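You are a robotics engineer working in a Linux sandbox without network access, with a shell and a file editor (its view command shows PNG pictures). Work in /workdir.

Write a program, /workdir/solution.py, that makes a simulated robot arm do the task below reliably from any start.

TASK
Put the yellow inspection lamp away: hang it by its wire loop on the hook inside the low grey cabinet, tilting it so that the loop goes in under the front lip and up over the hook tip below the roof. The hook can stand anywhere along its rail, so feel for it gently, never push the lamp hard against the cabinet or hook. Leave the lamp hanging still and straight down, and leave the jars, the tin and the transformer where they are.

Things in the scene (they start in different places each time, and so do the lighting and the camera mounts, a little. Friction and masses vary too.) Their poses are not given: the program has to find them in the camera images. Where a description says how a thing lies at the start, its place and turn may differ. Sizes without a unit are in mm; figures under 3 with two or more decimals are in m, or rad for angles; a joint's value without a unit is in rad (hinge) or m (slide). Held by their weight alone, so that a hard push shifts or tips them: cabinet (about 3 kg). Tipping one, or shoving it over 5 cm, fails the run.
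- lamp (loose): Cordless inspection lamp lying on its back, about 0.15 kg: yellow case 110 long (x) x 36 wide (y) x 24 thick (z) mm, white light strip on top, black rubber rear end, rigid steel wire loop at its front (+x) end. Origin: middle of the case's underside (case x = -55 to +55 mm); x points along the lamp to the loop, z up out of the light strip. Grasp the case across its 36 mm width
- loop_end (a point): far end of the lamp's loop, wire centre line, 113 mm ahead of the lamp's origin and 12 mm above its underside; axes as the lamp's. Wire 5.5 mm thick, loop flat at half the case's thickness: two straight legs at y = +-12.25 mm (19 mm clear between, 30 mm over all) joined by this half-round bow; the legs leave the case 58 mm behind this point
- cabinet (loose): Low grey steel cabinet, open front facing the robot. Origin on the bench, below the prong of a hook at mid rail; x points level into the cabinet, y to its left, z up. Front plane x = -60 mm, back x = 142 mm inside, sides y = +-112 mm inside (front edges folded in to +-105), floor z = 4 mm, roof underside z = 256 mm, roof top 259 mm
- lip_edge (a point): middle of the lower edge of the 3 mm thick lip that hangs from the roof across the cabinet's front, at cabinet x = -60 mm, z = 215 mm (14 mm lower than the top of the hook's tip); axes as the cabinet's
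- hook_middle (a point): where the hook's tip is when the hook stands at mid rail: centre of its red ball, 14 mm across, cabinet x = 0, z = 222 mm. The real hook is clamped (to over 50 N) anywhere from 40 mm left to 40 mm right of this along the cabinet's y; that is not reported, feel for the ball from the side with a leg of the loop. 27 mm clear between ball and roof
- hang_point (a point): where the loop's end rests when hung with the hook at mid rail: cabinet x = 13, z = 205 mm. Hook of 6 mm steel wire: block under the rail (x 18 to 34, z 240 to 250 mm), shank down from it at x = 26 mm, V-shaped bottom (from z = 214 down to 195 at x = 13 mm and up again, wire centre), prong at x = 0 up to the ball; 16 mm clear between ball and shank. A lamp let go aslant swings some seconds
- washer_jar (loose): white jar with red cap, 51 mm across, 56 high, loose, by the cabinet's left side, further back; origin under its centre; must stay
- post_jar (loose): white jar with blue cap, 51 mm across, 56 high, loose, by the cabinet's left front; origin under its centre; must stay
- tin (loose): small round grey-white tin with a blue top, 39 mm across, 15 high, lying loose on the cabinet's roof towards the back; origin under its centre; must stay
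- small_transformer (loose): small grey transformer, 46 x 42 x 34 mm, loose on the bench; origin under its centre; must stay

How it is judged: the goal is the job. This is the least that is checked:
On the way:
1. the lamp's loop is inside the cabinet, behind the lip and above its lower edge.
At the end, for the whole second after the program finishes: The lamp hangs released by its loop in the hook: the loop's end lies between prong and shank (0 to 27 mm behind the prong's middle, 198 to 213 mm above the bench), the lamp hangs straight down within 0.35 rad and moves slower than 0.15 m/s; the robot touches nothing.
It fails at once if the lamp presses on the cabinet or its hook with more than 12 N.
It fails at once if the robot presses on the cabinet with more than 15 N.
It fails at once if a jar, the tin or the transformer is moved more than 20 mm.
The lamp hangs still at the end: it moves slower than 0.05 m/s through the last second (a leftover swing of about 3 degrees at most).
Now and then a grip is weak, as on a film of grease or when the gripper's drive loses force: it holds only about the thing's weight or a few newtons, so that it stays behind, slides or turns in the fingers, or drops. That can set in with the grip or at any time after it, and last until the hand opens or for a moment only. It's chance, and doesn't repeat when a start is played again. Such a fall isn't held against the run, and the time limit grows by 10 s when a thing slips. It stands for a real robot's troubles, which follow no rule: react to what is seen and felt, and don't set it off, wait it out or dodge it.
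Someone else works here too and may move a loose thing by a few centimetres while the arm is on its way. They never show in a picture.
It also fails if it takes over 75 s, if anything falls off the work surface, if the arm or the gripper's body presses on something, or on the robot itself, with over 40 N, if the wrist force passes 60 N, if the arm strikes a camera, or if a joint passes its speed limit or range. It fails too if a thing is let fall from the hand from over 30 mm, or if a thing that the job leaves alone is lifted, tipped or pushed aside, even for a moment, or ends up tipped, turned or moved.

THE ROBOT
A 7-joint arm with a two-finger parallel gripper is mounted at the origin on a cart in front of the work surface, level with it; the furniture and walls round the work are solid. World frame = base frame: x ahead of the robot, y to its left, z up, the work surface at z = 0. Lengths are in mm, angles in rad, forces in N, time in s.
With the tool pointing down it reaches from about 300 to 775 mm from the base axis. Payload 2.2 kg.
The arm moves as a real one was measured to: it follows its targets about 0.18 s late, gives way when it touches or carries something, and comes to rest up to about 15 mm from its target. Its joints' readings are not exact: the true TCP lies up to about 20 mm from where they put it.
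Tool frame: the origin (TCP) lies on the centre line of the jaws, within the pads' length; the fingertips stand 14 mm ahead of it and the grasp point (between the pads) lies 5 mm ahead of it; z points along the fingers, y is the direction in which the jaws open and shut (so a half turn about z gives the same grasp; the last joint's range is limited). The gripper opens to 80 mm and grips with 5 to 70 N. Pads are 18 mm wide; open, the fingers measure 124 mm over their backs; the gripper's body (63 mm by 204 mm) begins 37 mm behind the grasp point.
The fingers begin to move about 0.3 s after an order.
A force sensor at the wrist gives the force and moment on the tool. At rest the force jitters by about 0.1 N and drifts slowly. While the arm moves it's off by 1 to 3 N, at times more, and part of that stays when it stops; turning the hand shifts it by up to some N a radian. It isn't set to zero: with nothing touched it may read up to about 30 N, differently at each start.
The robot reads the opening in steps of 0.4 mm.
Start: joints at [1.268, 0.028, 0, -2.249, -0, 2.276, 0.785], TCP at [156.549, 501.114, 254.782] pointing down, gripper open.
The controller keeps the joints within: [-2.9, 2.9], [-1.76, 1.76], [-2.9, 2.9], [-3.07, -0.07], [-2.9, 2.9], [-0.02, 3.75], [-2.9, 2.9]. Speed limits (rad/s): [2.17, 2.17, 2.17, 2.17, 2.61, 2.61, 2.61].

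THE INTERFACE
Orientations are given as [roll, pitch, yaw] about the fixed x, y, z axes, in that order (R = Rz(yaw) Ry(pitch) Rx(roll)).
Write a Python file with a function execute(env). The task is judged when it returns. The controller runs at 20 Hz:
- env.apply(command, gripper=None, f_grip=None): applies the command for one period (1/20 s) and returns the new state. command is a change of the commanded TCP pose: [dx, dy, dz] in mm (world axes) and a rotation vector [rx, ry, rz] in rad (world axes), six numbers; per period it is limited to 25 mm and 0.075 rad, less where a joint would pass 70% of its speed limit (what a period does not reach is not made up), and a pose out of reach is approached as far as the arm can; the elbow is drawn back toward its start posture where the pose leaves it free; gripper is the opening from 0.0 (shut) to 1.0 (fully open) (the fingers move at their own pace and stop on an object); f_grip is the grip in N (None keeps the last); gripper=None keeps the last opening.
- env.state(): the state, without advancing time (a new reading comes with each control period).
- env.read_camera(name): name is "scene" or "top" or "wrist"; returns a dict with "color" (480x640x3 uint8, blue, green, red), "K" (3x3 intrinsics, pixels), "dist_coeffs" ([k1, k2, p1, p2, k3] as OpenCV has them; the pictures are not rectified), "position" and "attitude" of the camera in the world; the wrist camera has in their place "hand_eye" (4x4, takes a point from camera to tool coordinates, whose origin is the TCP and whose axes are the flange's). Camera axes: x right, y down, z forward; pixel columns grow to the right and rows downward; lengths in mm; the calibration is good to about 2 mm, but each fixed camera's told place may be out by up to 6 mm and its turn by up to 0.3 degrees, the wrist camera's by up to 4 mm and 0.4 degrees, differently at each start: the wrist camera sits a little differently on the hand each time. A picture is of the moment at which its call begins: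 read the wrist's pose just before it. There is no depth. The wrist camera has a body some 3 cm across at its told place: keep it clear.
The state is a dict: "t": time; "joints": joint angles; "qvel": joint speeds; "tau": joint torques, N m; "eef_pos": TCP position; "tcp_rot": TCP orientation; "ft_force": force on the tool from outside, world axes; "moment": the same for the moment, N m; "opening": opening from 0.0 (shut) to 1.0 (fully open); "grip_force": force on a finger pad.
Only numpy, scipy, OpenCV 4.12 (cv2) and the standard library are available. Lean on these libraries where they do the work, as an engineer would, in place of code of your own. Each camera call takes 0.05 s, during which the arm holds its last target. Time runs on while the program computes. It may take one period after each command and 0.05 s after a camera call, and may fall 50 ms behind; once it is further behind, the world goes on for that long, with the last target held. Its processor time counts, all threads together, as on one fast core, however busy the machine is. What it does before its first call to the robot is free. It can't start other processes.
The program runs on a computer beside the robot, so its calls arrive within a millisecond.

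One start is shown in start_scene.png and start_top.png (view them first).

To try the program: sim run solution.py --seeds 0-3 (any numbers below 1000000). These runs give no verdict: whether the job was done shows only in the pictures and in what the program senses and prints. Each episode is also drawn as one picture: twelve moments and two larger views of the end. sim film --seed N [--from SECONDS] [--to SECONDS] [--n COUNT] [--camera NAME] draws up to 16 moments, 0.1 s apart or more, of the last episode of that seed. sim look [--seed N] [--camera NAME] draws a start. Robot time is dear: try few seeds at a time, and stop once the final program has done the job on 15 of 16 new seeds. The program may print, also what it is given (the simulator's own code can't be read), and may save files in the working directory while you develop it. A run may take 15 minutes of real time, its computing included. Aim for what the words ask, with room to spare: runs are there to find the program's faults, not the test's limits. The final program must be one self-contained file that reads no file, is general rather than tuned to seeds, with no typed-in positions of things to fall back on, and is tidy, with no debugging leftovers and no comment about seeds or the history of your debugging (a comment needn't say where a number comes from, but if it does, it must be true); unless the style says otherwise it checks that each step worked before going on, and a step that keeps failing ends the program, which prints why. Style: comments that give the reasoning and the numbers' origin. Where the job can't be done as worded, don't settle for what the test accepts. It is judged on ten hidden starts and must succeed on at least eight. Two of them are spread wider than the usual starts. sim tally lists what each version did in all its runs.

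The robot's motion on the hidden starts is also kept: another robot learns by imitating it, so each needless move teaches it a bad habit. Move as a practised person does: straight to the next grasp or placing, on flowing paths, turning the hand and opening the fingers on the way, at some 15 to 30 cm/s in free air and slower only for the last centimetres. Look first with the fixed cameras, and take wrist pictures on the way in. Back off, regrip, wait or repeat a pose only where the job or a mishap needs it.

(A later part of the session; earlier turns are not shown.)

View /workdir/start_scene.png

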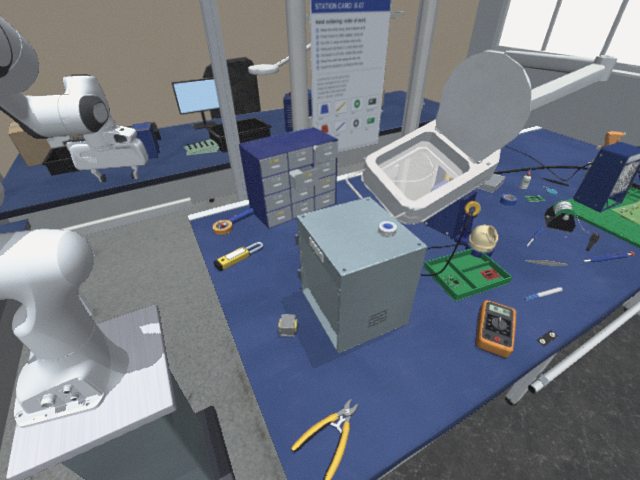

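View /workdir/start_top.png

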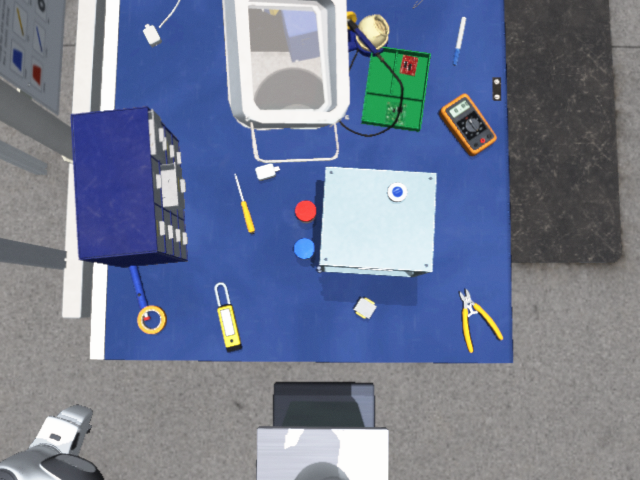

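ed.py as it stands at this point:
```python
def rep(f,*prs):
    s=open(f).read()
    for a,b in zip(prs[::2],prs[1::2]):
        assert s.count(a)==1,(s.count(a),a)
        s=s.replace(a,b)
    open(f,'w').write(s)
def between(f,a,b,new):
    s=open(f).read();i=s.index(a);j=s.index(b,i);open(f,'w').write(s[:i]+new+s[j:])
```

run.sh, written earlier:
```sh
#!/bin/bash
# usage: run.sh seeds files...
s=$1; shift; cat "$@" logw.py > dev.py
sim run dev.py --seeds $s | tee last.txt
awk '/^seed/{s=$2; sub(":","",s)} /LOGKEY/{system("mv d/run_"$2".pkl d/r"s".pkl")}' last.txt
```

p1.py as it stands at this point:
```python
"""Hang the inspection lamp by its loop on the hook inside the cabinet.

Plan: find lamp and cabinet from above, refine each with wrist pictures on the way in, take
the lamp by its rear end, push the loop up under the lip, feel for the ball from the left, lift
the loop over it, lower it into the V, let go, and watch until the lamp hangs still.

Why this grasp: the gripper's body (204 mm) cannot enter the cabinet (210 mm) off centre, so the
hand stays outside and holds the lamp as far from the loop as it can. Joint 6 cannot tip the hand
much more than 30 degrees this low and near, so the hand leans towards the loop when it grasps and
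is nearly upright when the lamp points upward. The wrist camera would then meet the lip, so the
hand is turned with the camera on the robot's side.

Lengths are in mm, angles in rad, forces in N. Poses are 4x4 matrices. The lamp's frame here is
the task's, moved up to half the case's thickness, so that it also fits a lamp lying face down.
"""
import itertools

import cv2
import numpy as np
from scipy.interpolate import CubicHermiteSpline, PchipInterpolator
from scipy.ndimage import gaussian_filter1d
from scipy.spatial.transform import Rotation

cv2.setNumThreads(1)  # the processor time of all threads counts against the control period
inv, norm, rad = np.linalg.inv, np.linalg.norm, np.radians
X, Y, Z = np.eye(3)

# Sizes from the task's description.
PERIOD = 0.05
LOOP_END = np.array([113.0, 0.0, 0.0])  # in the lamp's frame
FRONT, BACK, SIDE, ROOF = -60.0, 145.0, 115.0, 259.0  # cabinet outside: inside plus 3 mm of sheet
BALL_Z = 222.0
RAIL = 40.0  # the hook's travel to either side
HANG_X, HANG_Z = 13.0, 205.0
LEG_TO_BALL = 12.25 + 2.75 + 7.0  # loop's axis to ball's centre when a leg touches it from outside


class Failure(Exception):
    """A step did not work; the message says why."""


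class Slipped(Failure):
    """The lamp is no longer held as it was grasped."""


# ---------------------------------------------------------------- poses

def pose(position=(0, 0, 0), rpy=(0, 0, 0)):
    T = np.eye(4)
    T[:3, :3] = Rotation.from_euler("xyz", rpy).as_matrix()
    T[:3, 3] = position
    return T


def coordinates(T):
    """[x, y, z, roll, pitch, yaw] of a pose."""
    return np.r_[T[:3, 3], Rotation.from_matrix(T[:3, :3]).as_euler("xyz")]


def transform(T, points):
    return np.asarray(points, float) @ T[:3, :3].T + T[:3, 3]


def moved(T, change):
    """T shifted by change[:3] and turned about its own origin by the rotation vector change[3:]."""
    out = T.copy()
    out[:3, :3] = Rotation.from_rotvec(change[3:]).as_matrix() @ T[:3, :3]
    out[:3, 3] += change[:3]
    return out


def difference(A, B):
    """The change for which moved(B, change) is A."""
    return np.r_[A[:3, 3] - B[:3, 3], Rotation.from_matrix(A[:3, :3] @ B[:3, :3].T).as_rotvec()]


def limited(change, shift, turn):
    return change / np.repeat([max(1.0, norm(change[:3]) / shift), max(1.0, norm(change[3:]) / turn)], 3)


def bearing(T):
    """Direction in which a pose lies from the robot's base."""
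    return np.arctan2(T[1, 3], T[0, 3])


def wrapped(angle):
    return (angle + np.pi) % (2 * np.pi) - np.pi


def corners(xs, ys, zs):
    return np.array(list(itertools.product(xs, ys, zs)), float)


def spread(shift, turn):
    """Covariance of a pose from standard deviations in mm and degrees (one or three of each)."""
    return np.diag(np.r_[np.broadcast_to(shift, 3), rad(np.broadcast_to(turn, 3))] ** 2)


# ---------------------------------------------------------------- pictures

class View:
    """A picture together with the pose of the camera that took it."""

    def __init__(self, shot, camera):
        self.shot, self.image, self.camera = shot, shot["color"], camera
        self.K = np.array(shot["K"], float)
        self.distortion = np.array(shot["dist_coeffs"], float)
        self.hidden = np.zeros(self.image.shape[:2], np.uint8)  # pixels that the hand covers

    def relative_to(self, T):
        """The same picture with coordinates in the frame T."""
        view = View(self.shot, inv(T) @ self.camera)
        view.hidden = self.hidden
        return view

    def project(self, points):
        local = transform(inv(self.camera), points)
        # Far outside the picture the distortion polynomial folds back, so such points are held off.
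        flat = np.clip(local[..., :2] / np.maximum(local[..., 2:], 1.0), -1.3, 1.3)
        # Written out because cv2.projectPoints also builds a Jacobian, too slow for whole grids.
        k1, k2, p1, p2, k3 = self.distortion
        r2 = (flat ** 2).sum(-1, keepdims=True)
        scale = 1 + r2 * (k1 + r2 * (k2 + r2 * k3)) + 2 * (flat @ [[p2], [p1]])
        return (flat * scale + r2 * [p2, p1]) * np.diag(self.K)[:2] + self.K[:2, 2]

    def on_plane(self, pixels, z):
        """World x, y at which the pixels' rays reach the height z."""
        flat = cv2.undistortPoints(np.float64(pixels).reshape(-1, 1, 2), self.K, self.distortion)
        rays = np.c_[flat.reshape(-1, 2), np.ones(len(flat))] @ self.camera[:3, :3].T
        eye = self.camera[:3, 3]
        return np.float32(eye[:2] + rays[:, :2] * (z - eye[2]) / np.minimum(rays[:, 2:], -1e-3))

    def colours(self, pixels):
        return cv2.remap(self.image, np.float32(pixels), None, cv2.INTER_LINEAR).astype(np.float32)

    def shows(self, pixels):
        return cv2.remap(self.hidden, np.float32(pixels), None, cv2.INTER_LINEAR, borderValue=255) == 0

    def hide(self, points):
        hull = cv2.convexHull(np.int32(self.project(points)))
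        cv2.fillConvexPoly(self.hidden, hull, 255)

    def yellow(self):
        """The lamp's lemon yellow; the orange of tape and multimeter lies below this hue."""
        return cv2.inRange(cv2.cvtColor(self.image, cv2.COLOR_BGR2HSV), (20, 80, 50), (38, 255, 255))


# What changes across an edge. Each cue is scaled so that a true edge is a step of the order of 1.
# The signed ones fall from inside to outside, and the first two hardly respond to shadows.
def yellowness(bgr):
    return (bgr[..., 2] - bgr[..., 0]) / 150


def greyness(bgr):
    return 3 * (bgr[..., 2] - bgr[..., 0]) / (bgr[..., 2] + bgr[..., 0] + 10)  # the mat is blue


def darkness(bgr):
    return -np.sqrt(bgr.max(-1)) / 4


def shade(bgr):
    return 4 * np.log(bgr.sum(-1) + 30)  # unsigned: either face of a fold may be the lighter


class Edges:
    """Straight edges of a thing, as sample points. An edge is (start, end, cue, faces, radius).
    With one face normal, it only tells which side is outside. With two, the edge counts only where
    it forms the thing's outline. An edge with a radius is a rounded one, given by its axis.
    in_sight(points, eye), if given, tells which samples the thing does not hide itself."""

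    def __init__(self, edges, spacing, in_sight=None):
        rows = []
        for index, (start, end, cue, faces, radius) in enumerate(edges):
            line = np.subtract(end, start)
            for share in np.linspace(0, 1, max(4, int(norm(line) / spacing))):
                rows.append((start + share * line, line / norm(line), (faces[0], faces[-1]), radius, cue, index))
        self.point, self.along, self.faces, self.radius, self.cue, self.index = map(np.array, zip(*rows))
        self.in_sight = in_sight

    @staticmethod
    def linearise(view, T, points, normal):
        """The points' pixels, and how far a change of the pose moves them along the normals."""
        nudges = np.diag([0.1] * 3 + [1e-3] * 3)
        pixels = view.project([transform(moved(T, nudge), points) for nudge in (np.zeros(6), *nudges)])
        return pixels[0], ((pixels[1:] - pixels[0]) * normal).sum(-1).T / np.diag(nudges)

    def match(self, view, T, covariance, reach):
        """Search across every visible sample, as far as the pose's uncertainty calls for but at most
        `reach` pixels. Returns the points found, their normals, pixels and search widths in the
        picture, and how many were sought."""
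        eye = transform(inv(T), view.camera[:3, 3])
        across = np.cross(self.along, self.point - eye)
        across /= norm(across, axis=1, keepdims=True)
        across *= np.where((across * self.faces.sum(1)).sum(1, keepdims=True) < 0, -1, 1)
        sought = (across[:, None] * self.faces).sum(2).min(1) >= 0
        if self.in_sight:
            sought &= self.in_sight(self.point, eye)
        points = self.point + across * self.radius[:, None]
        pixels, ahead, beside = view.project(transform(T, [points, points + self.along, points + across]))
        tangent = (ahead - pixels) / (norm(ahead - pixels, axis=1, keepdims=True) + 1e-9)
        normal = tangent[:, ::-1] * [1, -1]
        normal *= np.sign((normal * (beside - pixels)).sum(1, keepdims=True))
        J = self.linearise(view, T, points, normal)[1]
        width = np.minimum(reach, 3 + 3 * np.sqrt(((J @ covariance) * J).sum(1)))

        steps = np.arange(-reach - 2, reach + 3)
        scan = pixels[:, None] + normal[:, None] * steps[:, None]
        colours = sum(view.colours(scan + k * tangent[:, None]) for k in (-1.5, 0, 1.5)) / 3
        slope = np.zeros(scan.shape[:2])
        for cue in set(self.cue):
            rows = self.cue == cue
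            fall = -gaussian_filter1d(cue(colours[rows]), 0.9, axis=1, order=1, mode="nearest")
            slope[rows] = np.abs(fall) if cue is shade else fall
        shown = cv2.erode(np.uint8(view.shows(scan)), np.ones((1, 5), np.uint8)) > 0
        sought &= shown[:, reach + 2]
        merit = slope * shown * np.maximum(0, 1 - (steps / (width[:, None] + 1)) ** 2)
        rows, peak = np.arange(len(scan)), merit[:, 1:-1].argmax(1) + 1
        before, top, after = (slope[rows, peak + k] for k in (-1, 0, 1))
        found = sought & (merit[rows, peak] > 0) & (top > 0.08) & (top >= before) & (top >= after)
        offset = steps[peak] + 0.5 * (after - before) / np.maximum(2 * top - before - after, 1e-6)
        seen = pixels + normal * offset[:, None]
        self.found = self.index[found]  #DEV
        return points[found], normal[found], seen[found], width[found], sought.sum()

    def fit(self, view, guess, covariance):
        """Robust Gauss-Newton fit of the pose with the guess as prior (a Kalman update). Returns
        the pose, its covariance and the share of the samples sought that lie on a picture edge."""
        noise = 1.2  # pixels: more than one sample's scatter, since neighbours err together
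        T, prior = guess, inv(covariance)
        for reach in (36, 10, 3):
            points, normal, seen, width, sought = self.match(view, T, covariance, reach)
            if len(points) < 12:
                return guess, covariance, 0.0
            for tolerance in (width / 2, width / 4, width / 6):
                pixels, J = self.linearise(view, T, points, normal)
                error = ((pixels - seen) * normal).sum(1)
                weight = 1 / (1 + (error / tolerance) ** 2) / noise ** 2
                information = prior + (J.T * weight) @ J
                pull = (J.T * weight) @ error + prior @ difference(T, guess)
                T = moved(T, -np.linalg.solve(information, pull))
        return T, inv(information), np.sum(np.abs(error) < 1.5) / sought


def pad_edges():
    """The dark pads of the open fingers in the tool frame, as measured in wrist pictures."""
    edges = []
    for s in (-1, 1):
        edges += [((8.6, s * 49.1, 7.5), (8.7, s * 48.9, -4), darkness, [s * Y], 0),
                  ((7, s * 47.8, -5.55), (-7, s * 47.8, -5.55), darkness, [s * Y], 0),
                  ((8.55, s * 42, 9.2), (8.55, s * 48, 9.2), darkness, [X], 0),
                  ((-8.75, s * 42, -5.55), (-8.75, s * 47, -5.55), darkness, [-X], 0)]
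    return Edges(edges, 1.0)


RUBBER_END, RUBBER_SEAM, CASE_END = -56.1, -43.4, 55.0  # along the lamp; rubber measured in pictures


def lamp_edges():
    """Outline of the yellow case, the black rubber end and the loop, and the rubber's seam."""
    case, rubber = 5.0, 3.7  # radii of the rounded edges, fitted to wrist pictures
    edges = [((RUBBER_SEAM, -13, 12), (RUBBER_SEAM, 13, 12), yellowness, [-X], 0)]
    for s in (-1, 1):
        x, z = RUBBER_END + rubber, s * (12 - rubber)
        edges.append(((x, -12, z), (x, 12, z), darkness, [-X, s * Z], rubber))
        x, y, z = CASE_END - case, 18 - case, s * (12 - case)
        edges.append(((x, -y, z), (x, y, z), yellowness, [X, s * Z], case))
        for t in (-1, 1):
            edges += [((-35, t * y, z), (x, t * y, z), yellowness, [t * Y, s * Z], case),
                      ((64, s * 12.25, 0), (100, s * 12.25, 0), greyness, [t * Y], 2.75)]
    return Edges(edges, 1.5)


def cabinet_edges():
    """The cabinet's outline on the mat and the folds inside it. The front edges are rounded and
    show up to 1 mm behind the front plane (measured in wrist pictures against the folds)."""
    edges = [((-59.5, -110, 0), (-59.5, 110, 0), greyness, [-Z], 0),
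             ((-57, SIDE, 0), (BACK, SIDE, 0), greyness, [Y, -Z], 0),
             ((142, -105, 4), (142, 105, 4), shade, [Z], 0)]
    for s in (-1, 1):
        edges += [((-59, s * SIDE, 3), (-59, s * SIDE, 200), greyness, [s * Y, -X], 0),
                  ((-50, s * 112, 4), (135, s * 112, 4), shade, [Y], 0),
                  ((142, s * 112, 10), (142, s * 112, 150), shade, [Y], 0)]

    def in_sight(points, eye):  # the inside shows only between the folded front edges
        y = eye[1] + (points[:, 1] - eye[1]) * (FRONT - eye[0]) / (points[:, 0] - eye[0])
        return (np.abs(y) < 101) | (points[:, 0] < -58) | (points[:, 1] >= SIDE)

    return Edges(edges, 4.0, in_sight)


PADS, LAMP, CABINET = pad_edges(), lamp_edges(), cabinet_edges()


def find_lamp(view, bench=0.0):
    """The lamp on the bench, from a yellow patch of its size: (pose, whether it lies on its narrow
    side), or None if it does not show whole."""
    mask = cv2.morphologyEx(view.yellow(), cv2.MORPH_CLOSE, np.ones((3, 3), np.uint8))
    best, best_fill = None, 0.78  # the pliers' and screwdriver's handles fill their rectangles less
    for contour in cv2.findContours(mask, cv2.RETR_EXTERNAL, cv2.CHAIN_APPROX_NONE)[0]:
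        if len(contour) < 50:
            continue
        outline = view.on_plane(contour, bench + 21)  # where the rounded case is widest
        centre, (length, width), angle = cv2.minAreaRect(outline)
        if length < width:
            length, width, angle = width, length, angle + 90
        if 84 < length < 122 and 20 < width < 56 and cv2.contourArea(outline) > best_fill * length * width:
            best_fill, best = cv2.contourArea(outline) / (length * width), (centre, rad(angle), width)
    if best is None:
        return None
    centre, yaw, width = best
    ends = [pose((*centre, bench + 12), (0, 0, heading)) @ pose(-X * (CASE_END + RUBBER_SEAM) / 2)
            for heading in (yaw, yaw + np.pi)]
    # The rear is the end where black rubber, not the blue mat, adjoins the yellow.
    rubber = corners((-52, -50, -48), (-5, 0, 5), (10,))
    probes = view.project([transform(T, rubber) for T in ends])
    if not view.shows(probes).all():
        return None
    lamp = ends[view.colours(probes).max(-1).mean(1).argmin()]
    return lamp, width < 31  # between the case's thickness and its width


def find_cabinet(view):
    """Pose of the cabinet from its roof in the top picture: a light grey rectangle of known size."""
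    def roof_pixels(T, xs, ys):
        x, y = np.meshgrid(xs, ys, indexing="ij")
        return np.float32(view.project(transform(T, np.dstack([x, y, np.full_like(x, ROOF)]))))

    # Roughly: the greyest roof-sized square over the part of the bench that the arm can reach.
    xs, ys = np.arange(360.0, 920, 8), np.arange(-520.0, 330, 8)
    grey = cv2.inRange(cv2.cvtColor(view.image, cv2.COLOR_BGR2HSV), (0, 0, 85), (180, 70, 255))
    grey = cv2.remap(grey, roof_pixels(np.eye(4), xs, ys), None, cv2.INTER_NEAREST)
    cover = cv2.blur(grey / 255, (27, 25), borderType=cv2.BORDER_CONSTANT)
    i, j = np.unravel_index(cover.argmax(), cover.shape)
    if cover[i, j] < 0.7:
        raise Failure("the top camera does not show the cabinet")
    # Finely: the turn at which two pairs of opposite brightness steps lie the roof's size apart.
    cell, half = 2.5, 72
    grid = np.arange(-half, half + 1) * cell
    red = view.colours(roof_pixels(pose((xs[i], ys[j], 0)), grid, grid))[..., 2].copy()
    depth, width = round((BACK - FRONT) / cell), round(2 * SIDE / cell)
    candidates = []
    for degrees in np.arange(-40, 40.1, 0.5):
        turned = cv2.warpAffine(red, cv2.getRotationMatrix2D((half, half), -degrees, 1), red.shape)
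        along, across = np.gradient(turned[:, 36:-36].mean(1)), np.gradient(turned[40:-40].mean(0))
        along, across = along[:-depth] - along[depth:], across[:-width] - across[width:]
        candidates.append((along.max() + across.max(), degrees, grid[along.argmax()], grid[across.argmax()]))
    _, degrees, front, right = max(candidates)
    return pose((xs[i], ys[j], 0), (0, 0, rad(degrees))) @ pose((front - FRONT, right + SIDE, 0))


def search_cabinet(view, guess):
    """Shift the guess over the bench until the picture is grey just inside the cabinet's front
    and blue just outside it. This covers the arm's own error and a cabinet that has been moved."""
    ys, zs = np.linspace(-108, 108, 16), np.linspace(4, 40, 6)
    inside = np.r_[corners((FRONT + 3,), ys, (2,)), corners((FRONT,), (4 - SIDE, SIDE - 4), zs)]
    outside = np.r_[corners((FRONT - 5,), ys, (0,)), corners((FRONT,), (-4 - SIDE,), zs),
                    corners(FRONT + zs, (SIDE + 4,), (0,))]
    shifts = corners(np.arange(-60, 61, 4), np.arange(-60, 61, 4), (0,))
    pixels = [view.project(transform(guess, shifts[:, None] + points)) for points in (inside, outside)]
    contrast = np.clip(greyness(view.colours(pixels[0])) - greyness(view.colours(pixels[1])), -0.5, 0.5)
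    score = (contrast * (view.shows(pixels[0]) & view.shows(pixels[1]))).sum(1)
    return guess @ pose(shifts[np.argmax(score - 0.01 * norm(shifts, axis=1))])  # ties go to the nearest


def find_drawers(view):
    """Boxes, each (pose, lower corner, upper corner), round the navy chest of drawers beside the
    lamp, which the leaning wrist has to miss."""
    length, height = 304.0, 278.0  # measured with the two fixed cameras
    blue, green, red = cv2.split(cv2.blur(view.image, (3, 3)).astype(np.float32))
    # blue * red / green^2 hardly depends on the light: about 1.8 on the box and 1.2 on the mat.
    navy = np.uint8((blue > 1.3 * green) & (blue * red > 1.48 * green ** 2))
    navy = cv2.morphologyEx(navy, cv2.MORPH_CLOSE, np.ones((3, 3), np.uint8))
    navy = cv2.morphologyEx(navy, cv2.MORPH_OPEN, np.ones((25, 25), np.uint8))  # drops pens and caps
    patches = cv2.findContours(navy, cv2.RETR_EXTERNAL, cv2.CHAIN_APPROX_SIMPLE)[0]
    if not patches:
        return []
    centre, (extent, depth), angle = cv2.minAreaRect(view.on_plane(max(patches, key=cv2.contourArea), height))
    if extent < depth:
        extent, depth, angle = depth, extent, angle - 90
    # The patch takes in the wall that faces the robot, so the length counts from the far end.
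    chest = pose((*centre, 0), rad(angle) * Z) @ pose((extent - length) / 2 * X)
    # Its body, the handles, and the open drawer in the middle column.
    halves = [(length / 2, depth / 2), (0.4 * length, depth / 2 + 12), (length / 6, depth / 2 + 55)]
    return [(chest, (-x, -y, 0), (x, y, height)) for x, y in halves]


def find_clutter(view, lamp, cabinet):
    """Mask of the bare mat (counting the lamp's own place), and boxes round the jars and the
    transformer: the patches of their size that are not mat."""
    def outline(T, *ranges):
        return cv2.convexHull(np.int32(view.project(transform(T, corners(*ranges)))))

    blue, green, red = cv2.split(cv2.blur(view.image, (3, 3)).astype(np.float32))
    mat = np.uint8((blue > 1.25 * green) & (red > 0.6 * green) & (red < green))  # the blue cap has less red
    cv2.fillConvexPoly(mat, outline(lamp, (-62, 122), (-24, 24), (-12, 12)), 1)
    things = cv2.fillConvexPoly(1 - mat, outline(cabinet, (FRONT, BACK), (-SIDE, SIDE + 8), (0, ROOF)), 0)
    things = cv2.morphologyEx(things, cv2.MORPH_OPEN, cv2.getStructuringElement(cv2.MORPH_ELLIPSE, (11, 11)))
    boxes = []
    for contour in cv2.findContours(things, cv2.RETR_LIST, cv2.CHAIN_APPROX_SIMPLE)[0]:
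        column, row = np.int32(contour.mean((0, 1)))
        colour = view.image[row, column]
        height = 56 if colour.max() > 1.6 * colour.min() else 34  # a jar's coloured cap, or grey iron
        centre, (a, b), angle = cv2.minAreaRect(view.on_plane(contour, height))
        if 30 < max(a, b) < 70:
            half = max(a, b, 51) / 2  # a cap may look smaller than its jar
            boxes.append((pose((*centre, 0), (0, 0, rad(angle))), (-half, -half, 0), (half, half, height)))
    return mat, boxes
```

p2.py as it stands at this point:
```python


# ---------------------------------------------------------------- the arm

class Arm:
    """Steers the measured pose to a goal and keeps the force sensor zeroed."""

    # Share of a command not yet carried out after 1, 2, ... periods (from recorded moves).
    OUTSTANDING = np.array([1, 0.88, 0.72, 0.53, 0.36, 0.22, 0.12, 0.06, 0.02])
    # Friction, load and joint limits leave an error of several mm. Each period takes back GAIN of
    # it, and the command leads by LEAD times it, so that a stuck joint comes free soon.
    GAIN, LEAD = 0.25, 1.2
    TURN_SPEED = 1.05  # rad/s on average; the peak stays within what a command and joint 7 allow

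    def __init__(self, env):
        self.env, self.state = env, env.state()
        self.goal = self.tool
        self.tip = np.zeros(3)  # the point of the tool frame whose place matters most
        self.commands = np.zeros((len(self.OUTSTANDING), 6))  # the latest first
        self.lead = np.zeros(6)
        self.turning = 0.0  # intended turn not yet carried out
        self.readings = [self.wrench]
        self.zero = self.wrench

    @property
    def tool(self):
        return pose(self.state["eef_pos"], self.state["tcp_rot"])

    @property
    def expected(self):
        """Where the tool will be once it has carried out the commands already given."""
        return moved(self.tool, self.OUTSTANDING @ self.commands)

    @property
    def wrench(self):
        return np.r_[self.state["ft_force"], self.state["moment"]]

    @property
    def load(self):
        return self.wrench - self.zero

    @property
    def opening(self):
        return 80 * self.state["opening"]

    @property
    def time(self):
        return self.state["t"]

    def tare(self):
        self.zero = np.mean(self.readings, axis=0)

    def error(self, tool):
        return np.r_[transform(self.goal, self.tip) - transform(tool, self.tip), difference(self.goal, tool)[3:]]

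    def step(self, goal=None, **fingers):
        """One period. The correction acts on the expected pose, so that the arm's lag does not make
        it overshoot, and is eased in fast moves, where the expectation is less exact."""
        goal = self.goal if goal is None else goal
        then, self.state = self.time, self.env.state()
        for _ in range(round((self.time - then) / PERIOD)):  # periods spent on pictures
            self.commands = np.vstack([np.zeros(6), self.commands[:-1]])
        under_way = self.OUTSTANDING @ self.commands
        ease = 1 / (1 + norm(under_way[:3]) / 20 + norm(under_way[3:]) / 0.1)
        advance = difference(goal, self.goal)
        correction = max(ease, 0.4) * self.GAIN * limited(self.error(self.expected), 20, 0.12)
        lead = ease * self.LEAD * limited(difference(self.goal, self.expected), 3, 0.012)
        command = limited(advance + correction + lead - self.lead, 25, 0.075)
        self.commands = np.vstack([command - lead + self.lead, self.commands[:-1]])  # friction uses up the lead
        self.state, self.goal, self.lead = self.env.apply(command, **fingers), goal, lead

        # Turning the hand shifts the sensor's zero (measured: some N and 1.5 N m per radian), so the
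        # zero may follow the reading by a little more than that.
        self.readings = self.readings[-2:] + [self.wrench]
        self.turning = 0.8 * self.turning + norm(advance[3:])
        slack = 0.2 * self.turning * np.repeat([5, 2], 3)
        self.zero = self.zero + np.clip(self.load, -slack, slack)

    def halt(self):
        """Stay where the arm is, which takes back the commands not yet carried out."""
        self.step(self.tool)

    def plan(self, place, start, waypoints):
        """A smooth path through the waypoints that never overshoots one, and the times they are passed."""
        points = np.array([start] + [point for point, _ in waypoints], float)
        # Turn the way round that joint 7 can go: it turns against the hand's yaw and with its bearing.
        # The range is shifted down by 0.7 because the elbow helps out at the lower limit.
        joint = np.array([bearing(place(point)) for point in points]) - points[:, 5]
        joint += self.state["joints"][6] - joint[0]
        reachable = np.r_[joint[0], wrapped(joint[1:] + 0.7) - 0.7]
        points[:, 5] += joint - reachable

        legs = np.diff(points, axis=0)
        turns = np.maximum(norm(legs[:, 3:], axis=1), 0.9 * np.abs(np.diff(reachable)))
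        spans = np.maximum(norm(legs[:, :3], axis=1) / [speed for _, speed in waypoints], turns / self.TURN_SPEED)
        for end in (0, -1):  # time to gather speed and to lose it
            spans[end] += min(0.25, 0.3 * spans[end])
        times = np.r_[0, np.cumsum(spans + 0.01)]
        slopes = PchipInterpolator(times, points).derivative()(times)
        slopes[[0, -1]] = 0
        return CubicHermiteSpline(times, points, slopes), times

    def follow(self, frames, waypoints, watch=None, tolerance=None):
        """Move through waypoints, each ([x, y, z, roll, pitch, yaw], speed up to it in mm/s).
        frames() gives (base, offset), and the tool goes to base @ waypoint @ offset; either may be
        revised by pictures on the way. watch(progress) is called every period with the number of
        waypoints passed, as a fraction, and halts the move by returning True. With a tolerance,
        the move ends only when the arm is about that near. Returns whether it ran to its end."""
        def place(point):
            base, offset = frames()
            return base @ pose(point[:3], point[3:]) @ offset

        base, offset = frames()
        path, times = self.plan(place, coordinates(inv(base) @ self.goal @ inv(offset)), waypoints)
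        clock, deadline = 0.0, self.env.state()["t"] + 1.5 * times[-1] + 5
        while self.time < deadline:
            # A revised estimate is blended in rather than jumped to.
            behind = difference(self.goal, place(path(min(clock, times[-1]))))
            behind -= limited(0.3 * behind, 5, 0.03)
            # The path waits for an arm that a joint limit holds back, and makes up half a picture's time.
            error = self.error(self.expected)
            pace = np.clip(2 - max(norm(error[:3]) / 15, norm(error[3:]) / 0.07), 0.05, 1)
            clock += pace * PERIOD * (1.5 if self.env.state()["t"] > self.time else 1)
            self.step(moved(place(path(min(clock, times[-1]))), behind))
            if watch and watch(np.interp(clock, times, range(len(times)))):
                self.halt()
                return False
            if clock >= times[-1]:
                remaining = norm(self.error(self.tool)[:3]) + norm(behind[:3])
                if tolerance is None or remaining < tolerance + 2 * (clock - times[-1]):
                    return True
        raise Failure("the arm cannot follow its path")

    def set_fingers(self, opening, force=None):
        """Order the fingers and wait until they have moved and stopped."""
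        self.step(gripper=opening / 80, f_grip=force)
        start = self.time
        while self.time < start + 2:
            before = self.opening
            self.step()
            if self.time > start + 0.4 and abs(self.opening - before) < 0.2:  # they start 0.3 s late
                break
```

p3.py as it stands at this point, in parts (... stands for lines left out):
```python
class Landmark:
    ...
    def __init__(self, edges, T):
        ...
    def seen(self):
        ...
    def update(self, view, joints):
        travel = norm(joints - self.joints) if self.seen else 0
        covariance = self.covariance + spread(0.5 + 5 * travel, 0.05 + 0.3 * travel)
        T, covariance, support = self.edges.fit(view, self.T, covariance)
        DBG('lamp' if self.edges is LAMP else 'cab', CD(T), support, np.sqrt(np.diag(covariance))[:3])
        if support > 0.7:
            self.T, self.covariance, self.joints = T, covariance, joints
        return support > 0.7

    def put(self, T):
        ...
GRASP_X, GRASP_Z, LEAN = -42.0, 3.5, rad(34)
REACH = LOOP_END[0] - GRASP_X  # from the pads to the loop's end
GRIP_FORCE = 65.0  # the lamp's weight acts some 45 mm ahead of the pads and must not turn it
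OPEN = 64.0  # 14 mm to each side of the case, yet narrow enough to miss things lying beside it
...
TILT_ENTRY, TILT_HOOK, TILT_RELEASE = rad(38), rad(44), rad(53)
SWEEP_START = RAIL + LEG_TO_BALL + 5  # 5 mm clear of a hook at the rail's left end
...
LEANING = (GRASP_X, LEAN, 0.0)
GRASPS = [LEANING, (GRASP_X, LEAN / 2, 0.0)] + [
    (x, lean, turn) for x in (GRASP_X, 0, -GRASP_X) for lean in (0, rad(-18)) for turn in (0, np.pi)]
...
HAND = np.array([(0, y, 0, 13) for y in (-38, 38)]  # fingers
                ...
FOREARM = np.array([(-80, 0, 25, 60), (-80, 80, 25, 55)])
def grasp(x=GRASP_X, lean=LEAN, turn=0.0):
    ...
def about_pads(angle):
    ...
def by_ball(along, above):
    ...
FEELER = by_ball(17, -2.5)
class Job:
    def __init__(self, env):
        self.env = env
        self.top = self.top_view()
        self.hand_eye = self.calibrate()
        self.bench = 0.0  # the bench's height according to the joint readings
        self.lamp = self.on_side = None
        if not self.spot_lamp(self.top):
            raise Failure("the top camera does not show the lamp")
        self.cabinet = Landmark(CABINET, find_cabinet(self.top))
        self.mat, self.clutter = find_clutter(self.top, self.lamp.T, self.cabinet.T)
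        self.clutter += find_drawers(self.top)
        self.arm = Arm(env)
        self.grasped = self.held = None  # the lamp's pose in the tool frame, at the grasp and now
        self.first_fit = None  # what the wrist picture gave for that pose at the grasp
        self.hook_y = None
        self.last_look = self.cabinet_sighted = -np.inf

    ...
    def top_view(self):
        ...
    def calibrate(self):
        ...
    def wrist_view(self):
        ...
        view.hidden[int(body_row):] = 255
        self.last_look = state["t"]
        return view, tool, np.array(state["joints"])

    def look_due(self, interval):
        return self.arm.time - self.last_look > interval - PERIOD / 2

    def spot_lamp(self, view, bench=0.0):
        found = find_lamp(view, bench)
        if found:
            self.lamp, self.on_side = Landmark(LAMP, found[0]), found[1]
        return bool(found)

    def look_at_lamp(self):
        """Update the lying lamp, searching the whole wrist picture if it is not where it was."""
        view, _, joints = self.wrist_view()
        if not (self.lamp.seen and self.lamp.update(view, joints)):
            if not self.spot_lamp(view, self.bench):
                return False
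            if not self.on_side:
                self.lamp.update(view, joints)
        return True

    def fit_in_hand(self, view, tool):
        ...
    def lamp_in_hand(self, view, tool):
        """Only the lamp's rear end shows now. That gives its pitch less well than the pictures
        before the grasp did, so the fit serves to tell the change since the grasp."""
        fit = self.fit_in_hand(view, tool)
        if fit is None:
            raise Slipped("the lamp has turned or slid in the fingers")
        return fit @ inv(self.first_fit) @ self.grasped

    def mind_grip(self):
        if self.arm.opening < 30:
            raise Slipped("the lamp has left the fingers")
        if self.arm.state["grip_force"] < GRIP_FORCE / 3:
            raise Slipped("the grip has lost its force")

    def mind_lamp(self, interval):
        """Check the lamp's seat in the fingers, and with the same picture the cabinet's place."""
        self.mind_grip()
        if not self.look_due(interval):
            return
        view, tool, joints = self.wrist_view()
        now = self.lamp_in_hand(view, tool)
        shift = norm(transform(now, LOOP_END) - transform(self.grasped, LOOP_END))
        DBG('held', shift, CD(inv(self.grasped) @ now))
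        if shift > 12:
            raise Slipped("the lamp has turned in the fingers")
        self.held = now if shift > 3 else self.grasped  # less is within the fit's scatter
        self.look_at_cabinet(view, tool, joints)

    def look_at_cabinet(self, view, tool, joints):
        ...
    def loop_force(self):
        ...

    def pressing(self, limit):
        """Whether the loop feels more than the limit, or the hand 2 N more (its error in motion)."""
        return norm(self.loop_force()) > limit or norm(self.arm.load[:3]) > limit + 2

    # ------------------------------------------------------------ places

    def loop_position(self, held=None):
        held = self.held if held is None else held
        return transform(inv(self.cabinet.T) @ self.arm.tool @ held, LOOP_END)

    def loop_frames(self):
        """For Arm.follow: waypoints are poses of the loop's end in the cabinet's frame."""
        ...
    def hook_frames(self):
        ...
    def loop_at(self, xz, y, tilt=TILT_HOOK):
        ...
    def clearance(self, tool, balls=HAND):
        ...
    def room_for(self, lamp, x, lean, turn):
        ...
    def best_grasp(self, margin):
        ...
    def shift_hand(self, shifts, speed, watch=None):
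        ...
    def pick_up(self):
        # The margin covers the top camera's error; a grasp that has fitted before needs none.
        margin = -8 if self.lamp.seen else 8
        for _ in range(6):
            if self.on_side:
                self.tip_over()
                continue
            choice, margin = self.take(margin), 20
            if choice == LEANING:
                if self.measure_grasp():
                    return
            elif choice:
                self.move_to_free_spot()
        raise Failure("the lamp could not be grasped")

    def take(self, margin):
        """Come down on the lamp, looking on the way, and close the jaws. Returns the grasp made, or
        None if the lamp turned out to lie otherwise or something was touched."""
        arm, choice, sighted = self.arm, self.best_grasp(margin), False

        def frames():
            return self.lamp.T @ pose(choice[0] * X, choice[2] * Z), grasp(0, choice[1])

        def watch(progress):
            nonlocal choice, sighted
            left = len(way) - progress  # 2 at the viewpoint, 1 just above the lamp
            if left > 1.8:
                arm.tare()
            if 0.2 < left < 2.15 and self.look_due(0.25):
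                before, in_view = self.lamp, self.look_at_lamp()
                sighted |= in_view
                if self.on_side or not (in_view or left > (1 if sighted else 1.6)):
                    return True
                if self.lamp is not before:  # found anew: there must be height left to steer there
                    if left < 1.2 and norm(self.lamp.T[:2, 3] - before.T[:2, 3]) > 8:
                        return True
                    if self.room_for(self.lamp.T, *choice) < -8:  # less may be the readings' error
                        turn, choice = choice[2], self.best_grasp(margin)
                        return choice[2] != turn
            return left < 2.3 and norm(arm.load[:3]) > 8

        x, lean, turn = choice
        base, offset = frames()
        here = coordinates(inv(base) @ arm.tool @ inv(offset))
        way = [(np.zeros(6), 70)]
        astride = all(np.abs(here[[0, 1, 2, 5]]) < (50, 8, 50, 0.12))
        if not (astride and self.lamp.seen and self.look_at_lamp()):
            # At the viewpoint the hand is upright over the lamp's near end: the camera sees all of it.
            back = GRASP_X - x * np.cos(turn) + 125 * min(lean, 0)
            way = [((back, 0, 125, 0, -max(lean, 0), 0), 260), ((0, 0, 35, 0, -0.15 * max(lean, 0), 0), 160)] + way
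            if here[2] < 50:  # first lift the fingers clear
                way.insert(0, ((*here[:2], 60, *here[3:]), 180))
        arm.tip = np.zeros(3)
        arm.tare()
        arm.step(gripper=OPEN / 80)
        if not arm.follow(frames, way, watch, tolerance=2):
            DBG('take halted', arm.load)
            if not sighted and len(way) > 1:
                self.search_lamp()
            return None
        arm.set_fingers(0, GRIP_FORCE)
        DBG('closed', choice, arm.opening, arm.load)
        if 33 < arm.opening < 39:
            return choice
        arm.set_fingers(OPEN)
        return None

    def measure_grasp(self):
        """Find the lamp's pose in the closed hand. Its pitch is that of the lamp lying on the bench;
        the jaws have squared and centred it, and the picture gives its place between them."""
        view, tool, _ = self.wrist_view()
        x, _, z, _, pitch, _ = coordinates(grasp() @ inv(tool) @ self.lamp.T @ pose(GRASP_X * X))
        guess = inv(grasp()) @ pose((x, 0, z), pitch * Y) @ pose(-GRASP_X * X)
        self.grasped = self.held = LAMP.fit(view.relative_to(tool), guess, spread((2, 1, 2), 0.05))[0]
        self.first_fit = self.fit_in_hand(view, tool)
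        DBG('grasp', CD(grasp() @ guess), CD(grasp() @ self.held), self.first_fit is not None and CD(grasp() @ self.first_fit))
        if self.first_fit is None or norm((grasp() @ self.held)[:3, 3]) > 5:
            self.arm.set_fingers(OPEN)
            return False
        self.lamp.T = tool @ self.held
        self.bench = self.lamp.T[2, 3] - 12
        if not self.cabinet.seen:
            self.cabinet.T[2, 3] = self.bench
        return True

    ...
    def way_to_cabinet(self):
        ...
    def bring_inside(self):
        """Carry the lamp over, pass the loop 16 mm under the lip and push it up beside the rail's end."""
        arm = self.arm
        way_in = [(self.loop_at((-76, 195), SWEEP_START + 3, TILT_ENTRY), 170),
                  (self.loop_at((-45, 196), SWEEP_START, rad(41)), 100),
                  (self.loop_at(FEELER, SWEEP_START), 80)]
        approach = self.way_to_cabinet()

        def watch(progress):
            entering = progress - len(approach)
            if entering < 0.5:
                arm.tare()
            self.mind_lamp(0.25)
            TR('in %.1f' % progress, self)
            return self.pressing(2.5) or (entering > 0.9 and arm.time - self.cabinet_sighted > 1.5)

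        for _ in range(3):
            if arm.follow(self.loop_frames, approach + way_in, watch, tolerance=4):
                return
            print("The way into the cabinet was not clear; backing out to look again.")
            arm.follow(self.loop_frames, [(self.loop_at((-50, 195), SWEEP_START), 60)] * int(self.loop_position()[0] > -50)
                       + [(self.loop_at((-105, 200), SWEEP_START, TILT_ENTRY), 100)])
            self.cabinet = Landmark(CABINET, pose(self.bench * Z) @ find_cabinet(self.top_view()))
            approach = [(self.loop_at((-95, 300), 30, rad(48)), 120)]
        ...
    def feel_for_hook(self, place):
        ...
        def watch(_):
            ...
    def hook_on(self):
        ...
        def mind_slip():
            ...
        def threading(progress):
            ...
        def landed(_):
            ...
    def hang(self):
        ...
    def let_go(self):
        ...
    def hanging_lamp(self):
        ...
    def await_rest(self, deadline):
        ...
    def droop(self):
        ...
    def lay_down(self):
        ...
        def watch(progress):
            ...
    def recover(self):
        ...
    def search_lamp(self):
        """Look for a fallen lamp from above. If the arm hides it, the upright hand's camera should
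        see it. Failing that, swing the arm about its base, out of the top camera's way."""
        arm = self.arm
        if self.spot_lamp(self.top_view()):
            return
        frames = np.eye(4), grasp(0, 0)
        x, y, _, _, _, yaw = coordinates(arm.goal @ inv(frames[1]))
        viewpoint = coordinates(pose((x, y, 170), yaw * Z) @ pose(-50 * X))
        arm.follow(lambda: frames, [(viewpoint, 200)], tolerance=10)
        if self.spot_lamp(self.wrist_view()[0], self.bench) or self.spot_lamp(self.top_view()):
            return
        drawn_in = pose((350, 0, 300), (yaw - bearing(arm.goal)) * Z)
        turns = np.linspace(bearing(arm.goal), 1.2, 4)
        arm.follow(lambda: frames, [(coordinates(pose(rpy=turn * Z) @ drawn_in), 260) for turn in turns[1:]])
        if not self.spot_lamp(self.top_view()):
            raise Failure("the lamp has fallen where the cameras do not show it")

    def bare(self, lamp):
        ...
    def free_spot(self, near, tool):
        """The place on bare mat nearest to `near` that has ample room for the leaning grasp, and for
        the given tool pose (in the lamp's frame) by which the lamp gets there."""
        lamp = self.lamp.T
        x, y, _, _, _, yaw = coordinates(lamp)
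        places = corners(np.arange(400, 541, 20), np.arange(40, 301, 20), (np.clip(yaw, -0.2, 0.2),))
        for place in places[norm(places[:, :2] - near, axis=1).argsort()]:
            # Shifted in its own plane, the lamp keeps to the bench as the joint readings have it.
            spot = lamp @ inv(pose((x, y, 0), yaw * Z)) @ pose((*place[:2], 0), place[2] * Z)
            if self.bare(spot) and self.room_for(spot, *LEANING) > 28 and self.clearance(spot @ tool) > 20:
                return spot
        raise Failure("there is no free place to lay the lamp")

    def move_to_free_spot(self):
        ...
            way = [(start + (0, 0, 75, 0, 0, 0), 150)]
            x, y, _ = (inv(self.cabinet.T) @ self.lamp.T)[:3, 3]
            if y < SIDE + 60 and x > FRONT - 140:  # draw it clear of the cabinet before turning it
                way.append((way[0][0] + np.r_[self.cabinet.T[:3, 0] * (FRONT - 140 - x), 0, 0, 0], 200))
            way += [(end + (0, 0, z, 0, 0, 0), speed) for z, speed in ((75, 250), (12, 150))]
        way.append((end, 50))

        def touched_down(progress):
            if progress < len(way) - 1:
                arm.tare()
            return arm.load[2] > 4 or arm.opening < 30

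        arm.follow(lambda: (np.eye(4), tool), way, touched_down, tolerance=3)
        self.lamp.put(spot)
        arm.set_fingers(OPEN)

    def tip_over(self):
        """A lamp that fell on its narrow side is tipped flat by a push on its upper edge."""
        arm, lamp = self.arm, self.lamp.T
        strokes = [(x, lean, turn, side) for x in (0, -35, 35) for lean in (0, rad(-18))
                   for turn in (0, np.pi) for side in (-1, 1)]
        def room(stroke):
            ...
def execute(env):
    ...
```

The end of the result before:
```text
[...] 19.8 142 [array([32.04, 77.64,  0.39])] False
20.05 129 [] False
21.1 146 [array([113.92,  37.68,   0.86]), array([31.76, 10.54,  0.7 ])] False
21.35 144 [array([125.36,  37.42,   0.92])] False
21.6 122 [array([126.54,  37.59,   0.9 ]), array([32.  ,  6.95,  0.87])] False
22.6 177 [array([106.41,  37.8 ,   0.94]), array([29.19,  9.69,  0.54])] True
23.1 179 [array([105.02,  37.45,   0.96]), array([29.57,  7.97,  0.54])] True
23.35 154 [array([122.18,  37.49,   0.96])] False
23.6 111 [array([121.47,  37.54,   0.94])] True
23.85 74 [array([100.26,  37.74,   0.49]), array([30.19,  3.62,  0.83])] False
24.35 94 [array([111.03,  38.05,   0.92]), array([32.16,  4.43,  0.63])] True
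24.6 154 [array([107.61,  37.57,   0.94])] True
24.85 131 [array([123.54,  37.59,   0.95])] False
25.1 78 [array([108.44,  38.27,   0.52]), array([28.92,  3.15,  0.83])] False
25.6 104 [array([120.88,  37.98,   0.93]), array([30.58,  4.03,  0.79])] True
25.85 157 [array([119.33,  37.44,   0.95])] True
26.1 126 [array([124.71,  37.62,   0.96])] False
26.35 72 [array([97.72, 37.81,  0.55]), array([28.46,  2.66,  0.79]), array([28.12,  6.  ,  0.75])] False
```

```bash
cd /workdir; python3 - <<'E'
from ed import *
rep('p1.py',"(20, 80, 50), (38, 255, 255)","(20, 80, 75), (38, 255, 255)",
"        if 84 < length < 122 and","        # Side walls, and glare on the rubber, can add to the yellow part's 98 x 36 mm.\n        if 84 < length < 135 and")
rep('p2.py',"            error = self.error(self.expected)\n","            error = self.error(self.expected) - behind\n",
"# The path waits for an arm that a joint limit holds back, and makes up half a picture's time.","# The path waits for an arm that is far off it, and makes up half a picture's time.")
rep('p3.py',
'''        if support > 0.7:
            self.T, self.covariance, self.joints = T, covariance, joints
        return support > 0.7
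''','''        found = support > (0.55 if self.edges is LAMP else 0.7)  # the lamp's loop does not show on grey
        if found:
            self.T, self.covariance, self.joints = T, covariance, joints
        return found
''',
"        self.bench = 0.0  # the bench's height according to the joint readings\n","        self.bench = None  # the bench's plane as the joint readings have it, known from the first grasp\n",
'''    def spot_lamp(self, view, bench=0.0):
        found = find_lamp(view, bench)
        if found:
            self.lamp, self.on_side = Landmark(LAMP, found[0]), found[1]
''','''    def spot_lamp(self, view):
        from_wrist = "hand_eye" in view.shot
        found = find_lamp(view, self.on_bench(view.camera)[2, 3] if from_wrist else 0)
        if found:
            self.lamp, self.on_side = Landmark(LAMP, self.on_bench(found[0], 12)), found[1]
''',"self.spot_lamp(view, self.bench)","self.spot_lamp(view)","self.spot_lamp(self.wrist_view()[0], self.bench)","self.spot_lamp(self.wrist_view()[0])",
'''    def loop_position(self''','''    def on_bench(self, T, height=0.0):
        """The pose with T's place and heading that lies flat, at this height above the bench."""
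        x, y, _, _, _, yaw = coordinates(T)
        flat = pose((x, y, height), yaw * Z)
        return flat if self.bench is None else self.bench @ flat

    def loop_position(self''',
'''        if 33 < arm.opening < 39:
            return choice
''','''        if 33 < arm.opening < 39:
            if self.bench is None:
                self.bench = self.lamp.T @ inv(self.on_bench(self.lamp.T, 12))
                self.cabinet.T = self.on_bench(self.cabinet.T)
            return choice
''',
'''        self.bench = self.lamp.T[2, 3] - 12
        if not self.cabinet.seen:
            self.cabinet.T[2, 3] = self.bench
''','',"pose(self.bench * Z) @ find_cabinet(self.top_view())","self.on_bench(find_cabinet(self.top_view()))",
"back = GRASP_X - x * np.cos(turn) + 125 * min(lean, 0)","ahead = GRASP_X - x * np.cos(turn) + lean * (45 if lean > 0 else 125)","way = [((back, 0, 125","way = [((ahead, 0, 125",
"pose((x, y, 170), yaw * Z) @ pose(-50 * X)","pose((x, y, 220), yaw * Z) @ pose(-15 * X)",
'''        lamp = self.lamp.T
        x, y, _, _, _, yaw = coordinates(lamp)
        places = corners(np.arange(400, 541, 20), np.arange(40, 301, 20), (np.clip(yaw, -0.2, 0.2),))
''','''        yaw = np.clip(coordinates(self.lamp.T)[5], -0.2, 0.2)
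        places = corners(np.arange(400, 541, 20), np.arange(40, 301, 20), (0,))
''','''            # Shifted in its own plane, the lamp keeps to the bench as the joint readings have it.
            spot = lamp @ inv(pose((x, y, 0), yaw * Z)) @ pose((*place[:2], 0), place[2] * Z)
''','''            spot = self.on_bench(pose(place, yaw * Z), 12)
''',
'''        def touched_down(progress):
            if progress < len(way) - 1:
                arm.tare()
            return arm.load[2] > 4 or arm.opening < 30

        arm.follow(lambda: (np.eye(4), tool), way, touched_down, tolerance=3)
        self.lamp.put(spot)
        arm.set_fingers(OPEN)
''','''        def watch(progress):
            # Stop on the bench, or if the lamp is lost, or the grip is weak before it is lifted.
            if progress < len(way) - 1:
                arm.tare()
            lifted = norm((arm.tool @ inv(tool))[:3, 3] - start[:3]) > 10
            return arm.load[2] > 4 or arm.opening < 30 or (self.grip_is_weak() and not lifted)

        arm.follow(lambda: (np.eye(4), tool), way, watch, tolerance=3)
        self.lamp.put(self.on_bench(arm.tool @ inv(tool), 12))
        arm.set_fingers(OPEN)
''',
'''    def mind_grip(self):
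        if self.arm.opening < 30:
            raise Slipped("the lamp has left the fingers")
        if self.arm.state["grip_force"] < GRIP_FORCE / 3:
            raise Slipped("the grip has lost its force")
''','''    def grip_is_weak(self):
        return self.arm.state["grip_force"] < GRIP_FORCE / 3
''','''        self.mind_grip()
''','''        if self.arm.opening < 30:
            raise Slipped("the lamp has left the fingers")
        if self.grip_is_weak():
            raise Slipped("the grip has lost its force")
''',"        for _ in range(6):\n            if self.on_side","        for _ in range(8):\n            if self.on_side",
"            choice, margin = self.take(margin), 20\n","            choice = self.take(margin)\n            margin = margin if choice else 20  # the hand may have touched something\n")
E
grep -n "self.bench" p3.py; echo '{"487327":["over 4",0.0,"drop"],"468526":["in",1.1,"drop"]}' > slip.json; ./run.sh 1,12 p1.py p2.py p3.py slip.py; python3 summ.py 1 12
```

```text
91:        self.bench = None  # the bench's plane as the joint readings have it, known from the first grasp
212:        return flat if self.bench is None else self.bench @ flat
338:            if self.bench is None:
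339:                self.bench = self.lamp.T @ inv(self.on_bench(self.lamp.T, 12))
seed 1: ran (25.15 s)
  peaks (forces smoothed over 0.04 s; joint_speed as a share of its limit): {'wrist_N': 2.48, 'joint_speed': 0.61}
  printed:
    EMULATED drop 17.7
    Mishap: the lamp has left the fingers; taking it again.
    Stopped: the lamp has fallen where the cameras do not show it.
    LOGKEY 487327
seed 12: ran (44.0 s, 0.05 s of it while the program computed)
  peaks (forces smoothed over 0.04 s; joint_speed as a share of its limit): {'wrist_N': 4.0, 'joint_speed': 0.65}
  printed:
    EMULATED drop 13.8
    Mishap: the lamp has turned or slid in the fingers; taking it again.
    The lamp hangs still on the hook.
    LOGKEY 468526
seed 1 drawn, picture: /workdir/pics/film_30_1.png
seed 12 drawn, picture: /workdir/pics/film_30_12.png
2 run
== 1
  rooms 0.1 [-8.2 23.4]
  rooms 6.7 [28.6]
  grasp 8.4 [ 0.1 -0.   0.3 -0.   0.1 -0. ] [ 0.5  0.1 -0.2  0.   0.1 -0. ] pads [-0.2 -2.8 -1.1] 0.9 lamp sup [0.87, 0.9, 0.96, 1.0, 0.97, 0.91, 0.9, 0.94, 0.98, 1.0]
  cab [ 668.9 -100.3   15.    -1.    -1.6    5.4] err at lip [1.4 4.1 0.4] z at lip 200.9 sup min [0.92, 0.92, 0.92] held max 0.9
  in t 8.5-12.6 F [0.9 0.6 0.6]  feel t 12.7-15.7 F [0.1 1.6 0.1] pre 0.08 xz [ 12.6 230.8] [ 14.4 232.4]  over t 15.8-18.8 F [0.4 1.7 0.5] late [0.4 0.2 0.5] ball 12.8 max [ 13.9 243.4]
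  q [-0.22, -0.65, -0.24, -2.74, -0.08, 2.09, -2.81] [1.27, 0.63, 0.24, -2.02, 0.23, 2.87, 0.79]
== 12
  rooms 0.1 [-1.4 -1.2 -4.5 -4.5 -0.9 -1.  -3.5 -3.5 -5.  -1.  17.3]
  rooms 6.8 [-2.8 -1.1  5.   5.   6.2 -1.   5.9  5.9 -1.9 -1.  21.4]
  rooms 9.4 [28.6]
  rooms 16.1 [14.9]
  grasp 12.6 [-0.5 -0.  -0.3 -0.   0.1 -0. ] [-0.4  0.6 -2.2  0.   0.1 -0. ] pads [ 2.7 -0.4 -2.5] 0.96 lamp sup [0.97, 0.98, 0.98, 0.98, 0.97, 0.97, 0.89, 0.84, 0.94, 1.0, 0.99, 1.0, 1.0, 1.0, 0.99, 0.99, 1.0, 1.0, 1.0, 1.0]
  grasp 18.7 [-1.2 -0.   0.4 -0.   0.  -0. ] [-1.2  0.1 -0.2  0.   0.  -0. ] pads [ 2.7 -0.4 -2.5] 0.96 lamp sup [0.97, 0.98, 0.98, 0.98, 0.97, 0.97, 0.89, 0.84, 0.94, 1.0, 0.99, 1.0, 1.0, 1.0, 0.99, 0.99, 1.0, 1.0, 1.0, 1.0]
  cab [ 543.2 -176.5   13.1   -0.6   -1.6  -10.2] err at lip [1.4 3.3 0.6] z at lip 202.4 sup min [0.9, 0.91, 0.91] held max 9.3
  in t 12.6-22.6 F [0.9 0.6 0.7]  feel t 22.6-25.6 F [0.1 1.4 0.2] pre 0.06 xz [ 12.4 230.5] [ 14.2 232.4]  over t 25.6-29.4 F [0.3 1.3 0.5] late [0.3 0.3 0.5] ball 12.9 max [ 16.5 242.5]  seat t 29.5-30.6 F [0.6 0.3 1. ]
  hook [-11.2] seat True False [ 13.5 -11.4 206.1] [ 13.5 -11.4 206.1] -11.2 end (array([  6.6, -11.8], dtype=float32), array([3. , 0.2], dtype=float32))
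  q [-1.05, -0.45, -0.6, -2.96, -0.15, 2.12, -2.86] [1.27, 0.58, 0.72, -2.14, 0.36, 3.27, 0.79]
```

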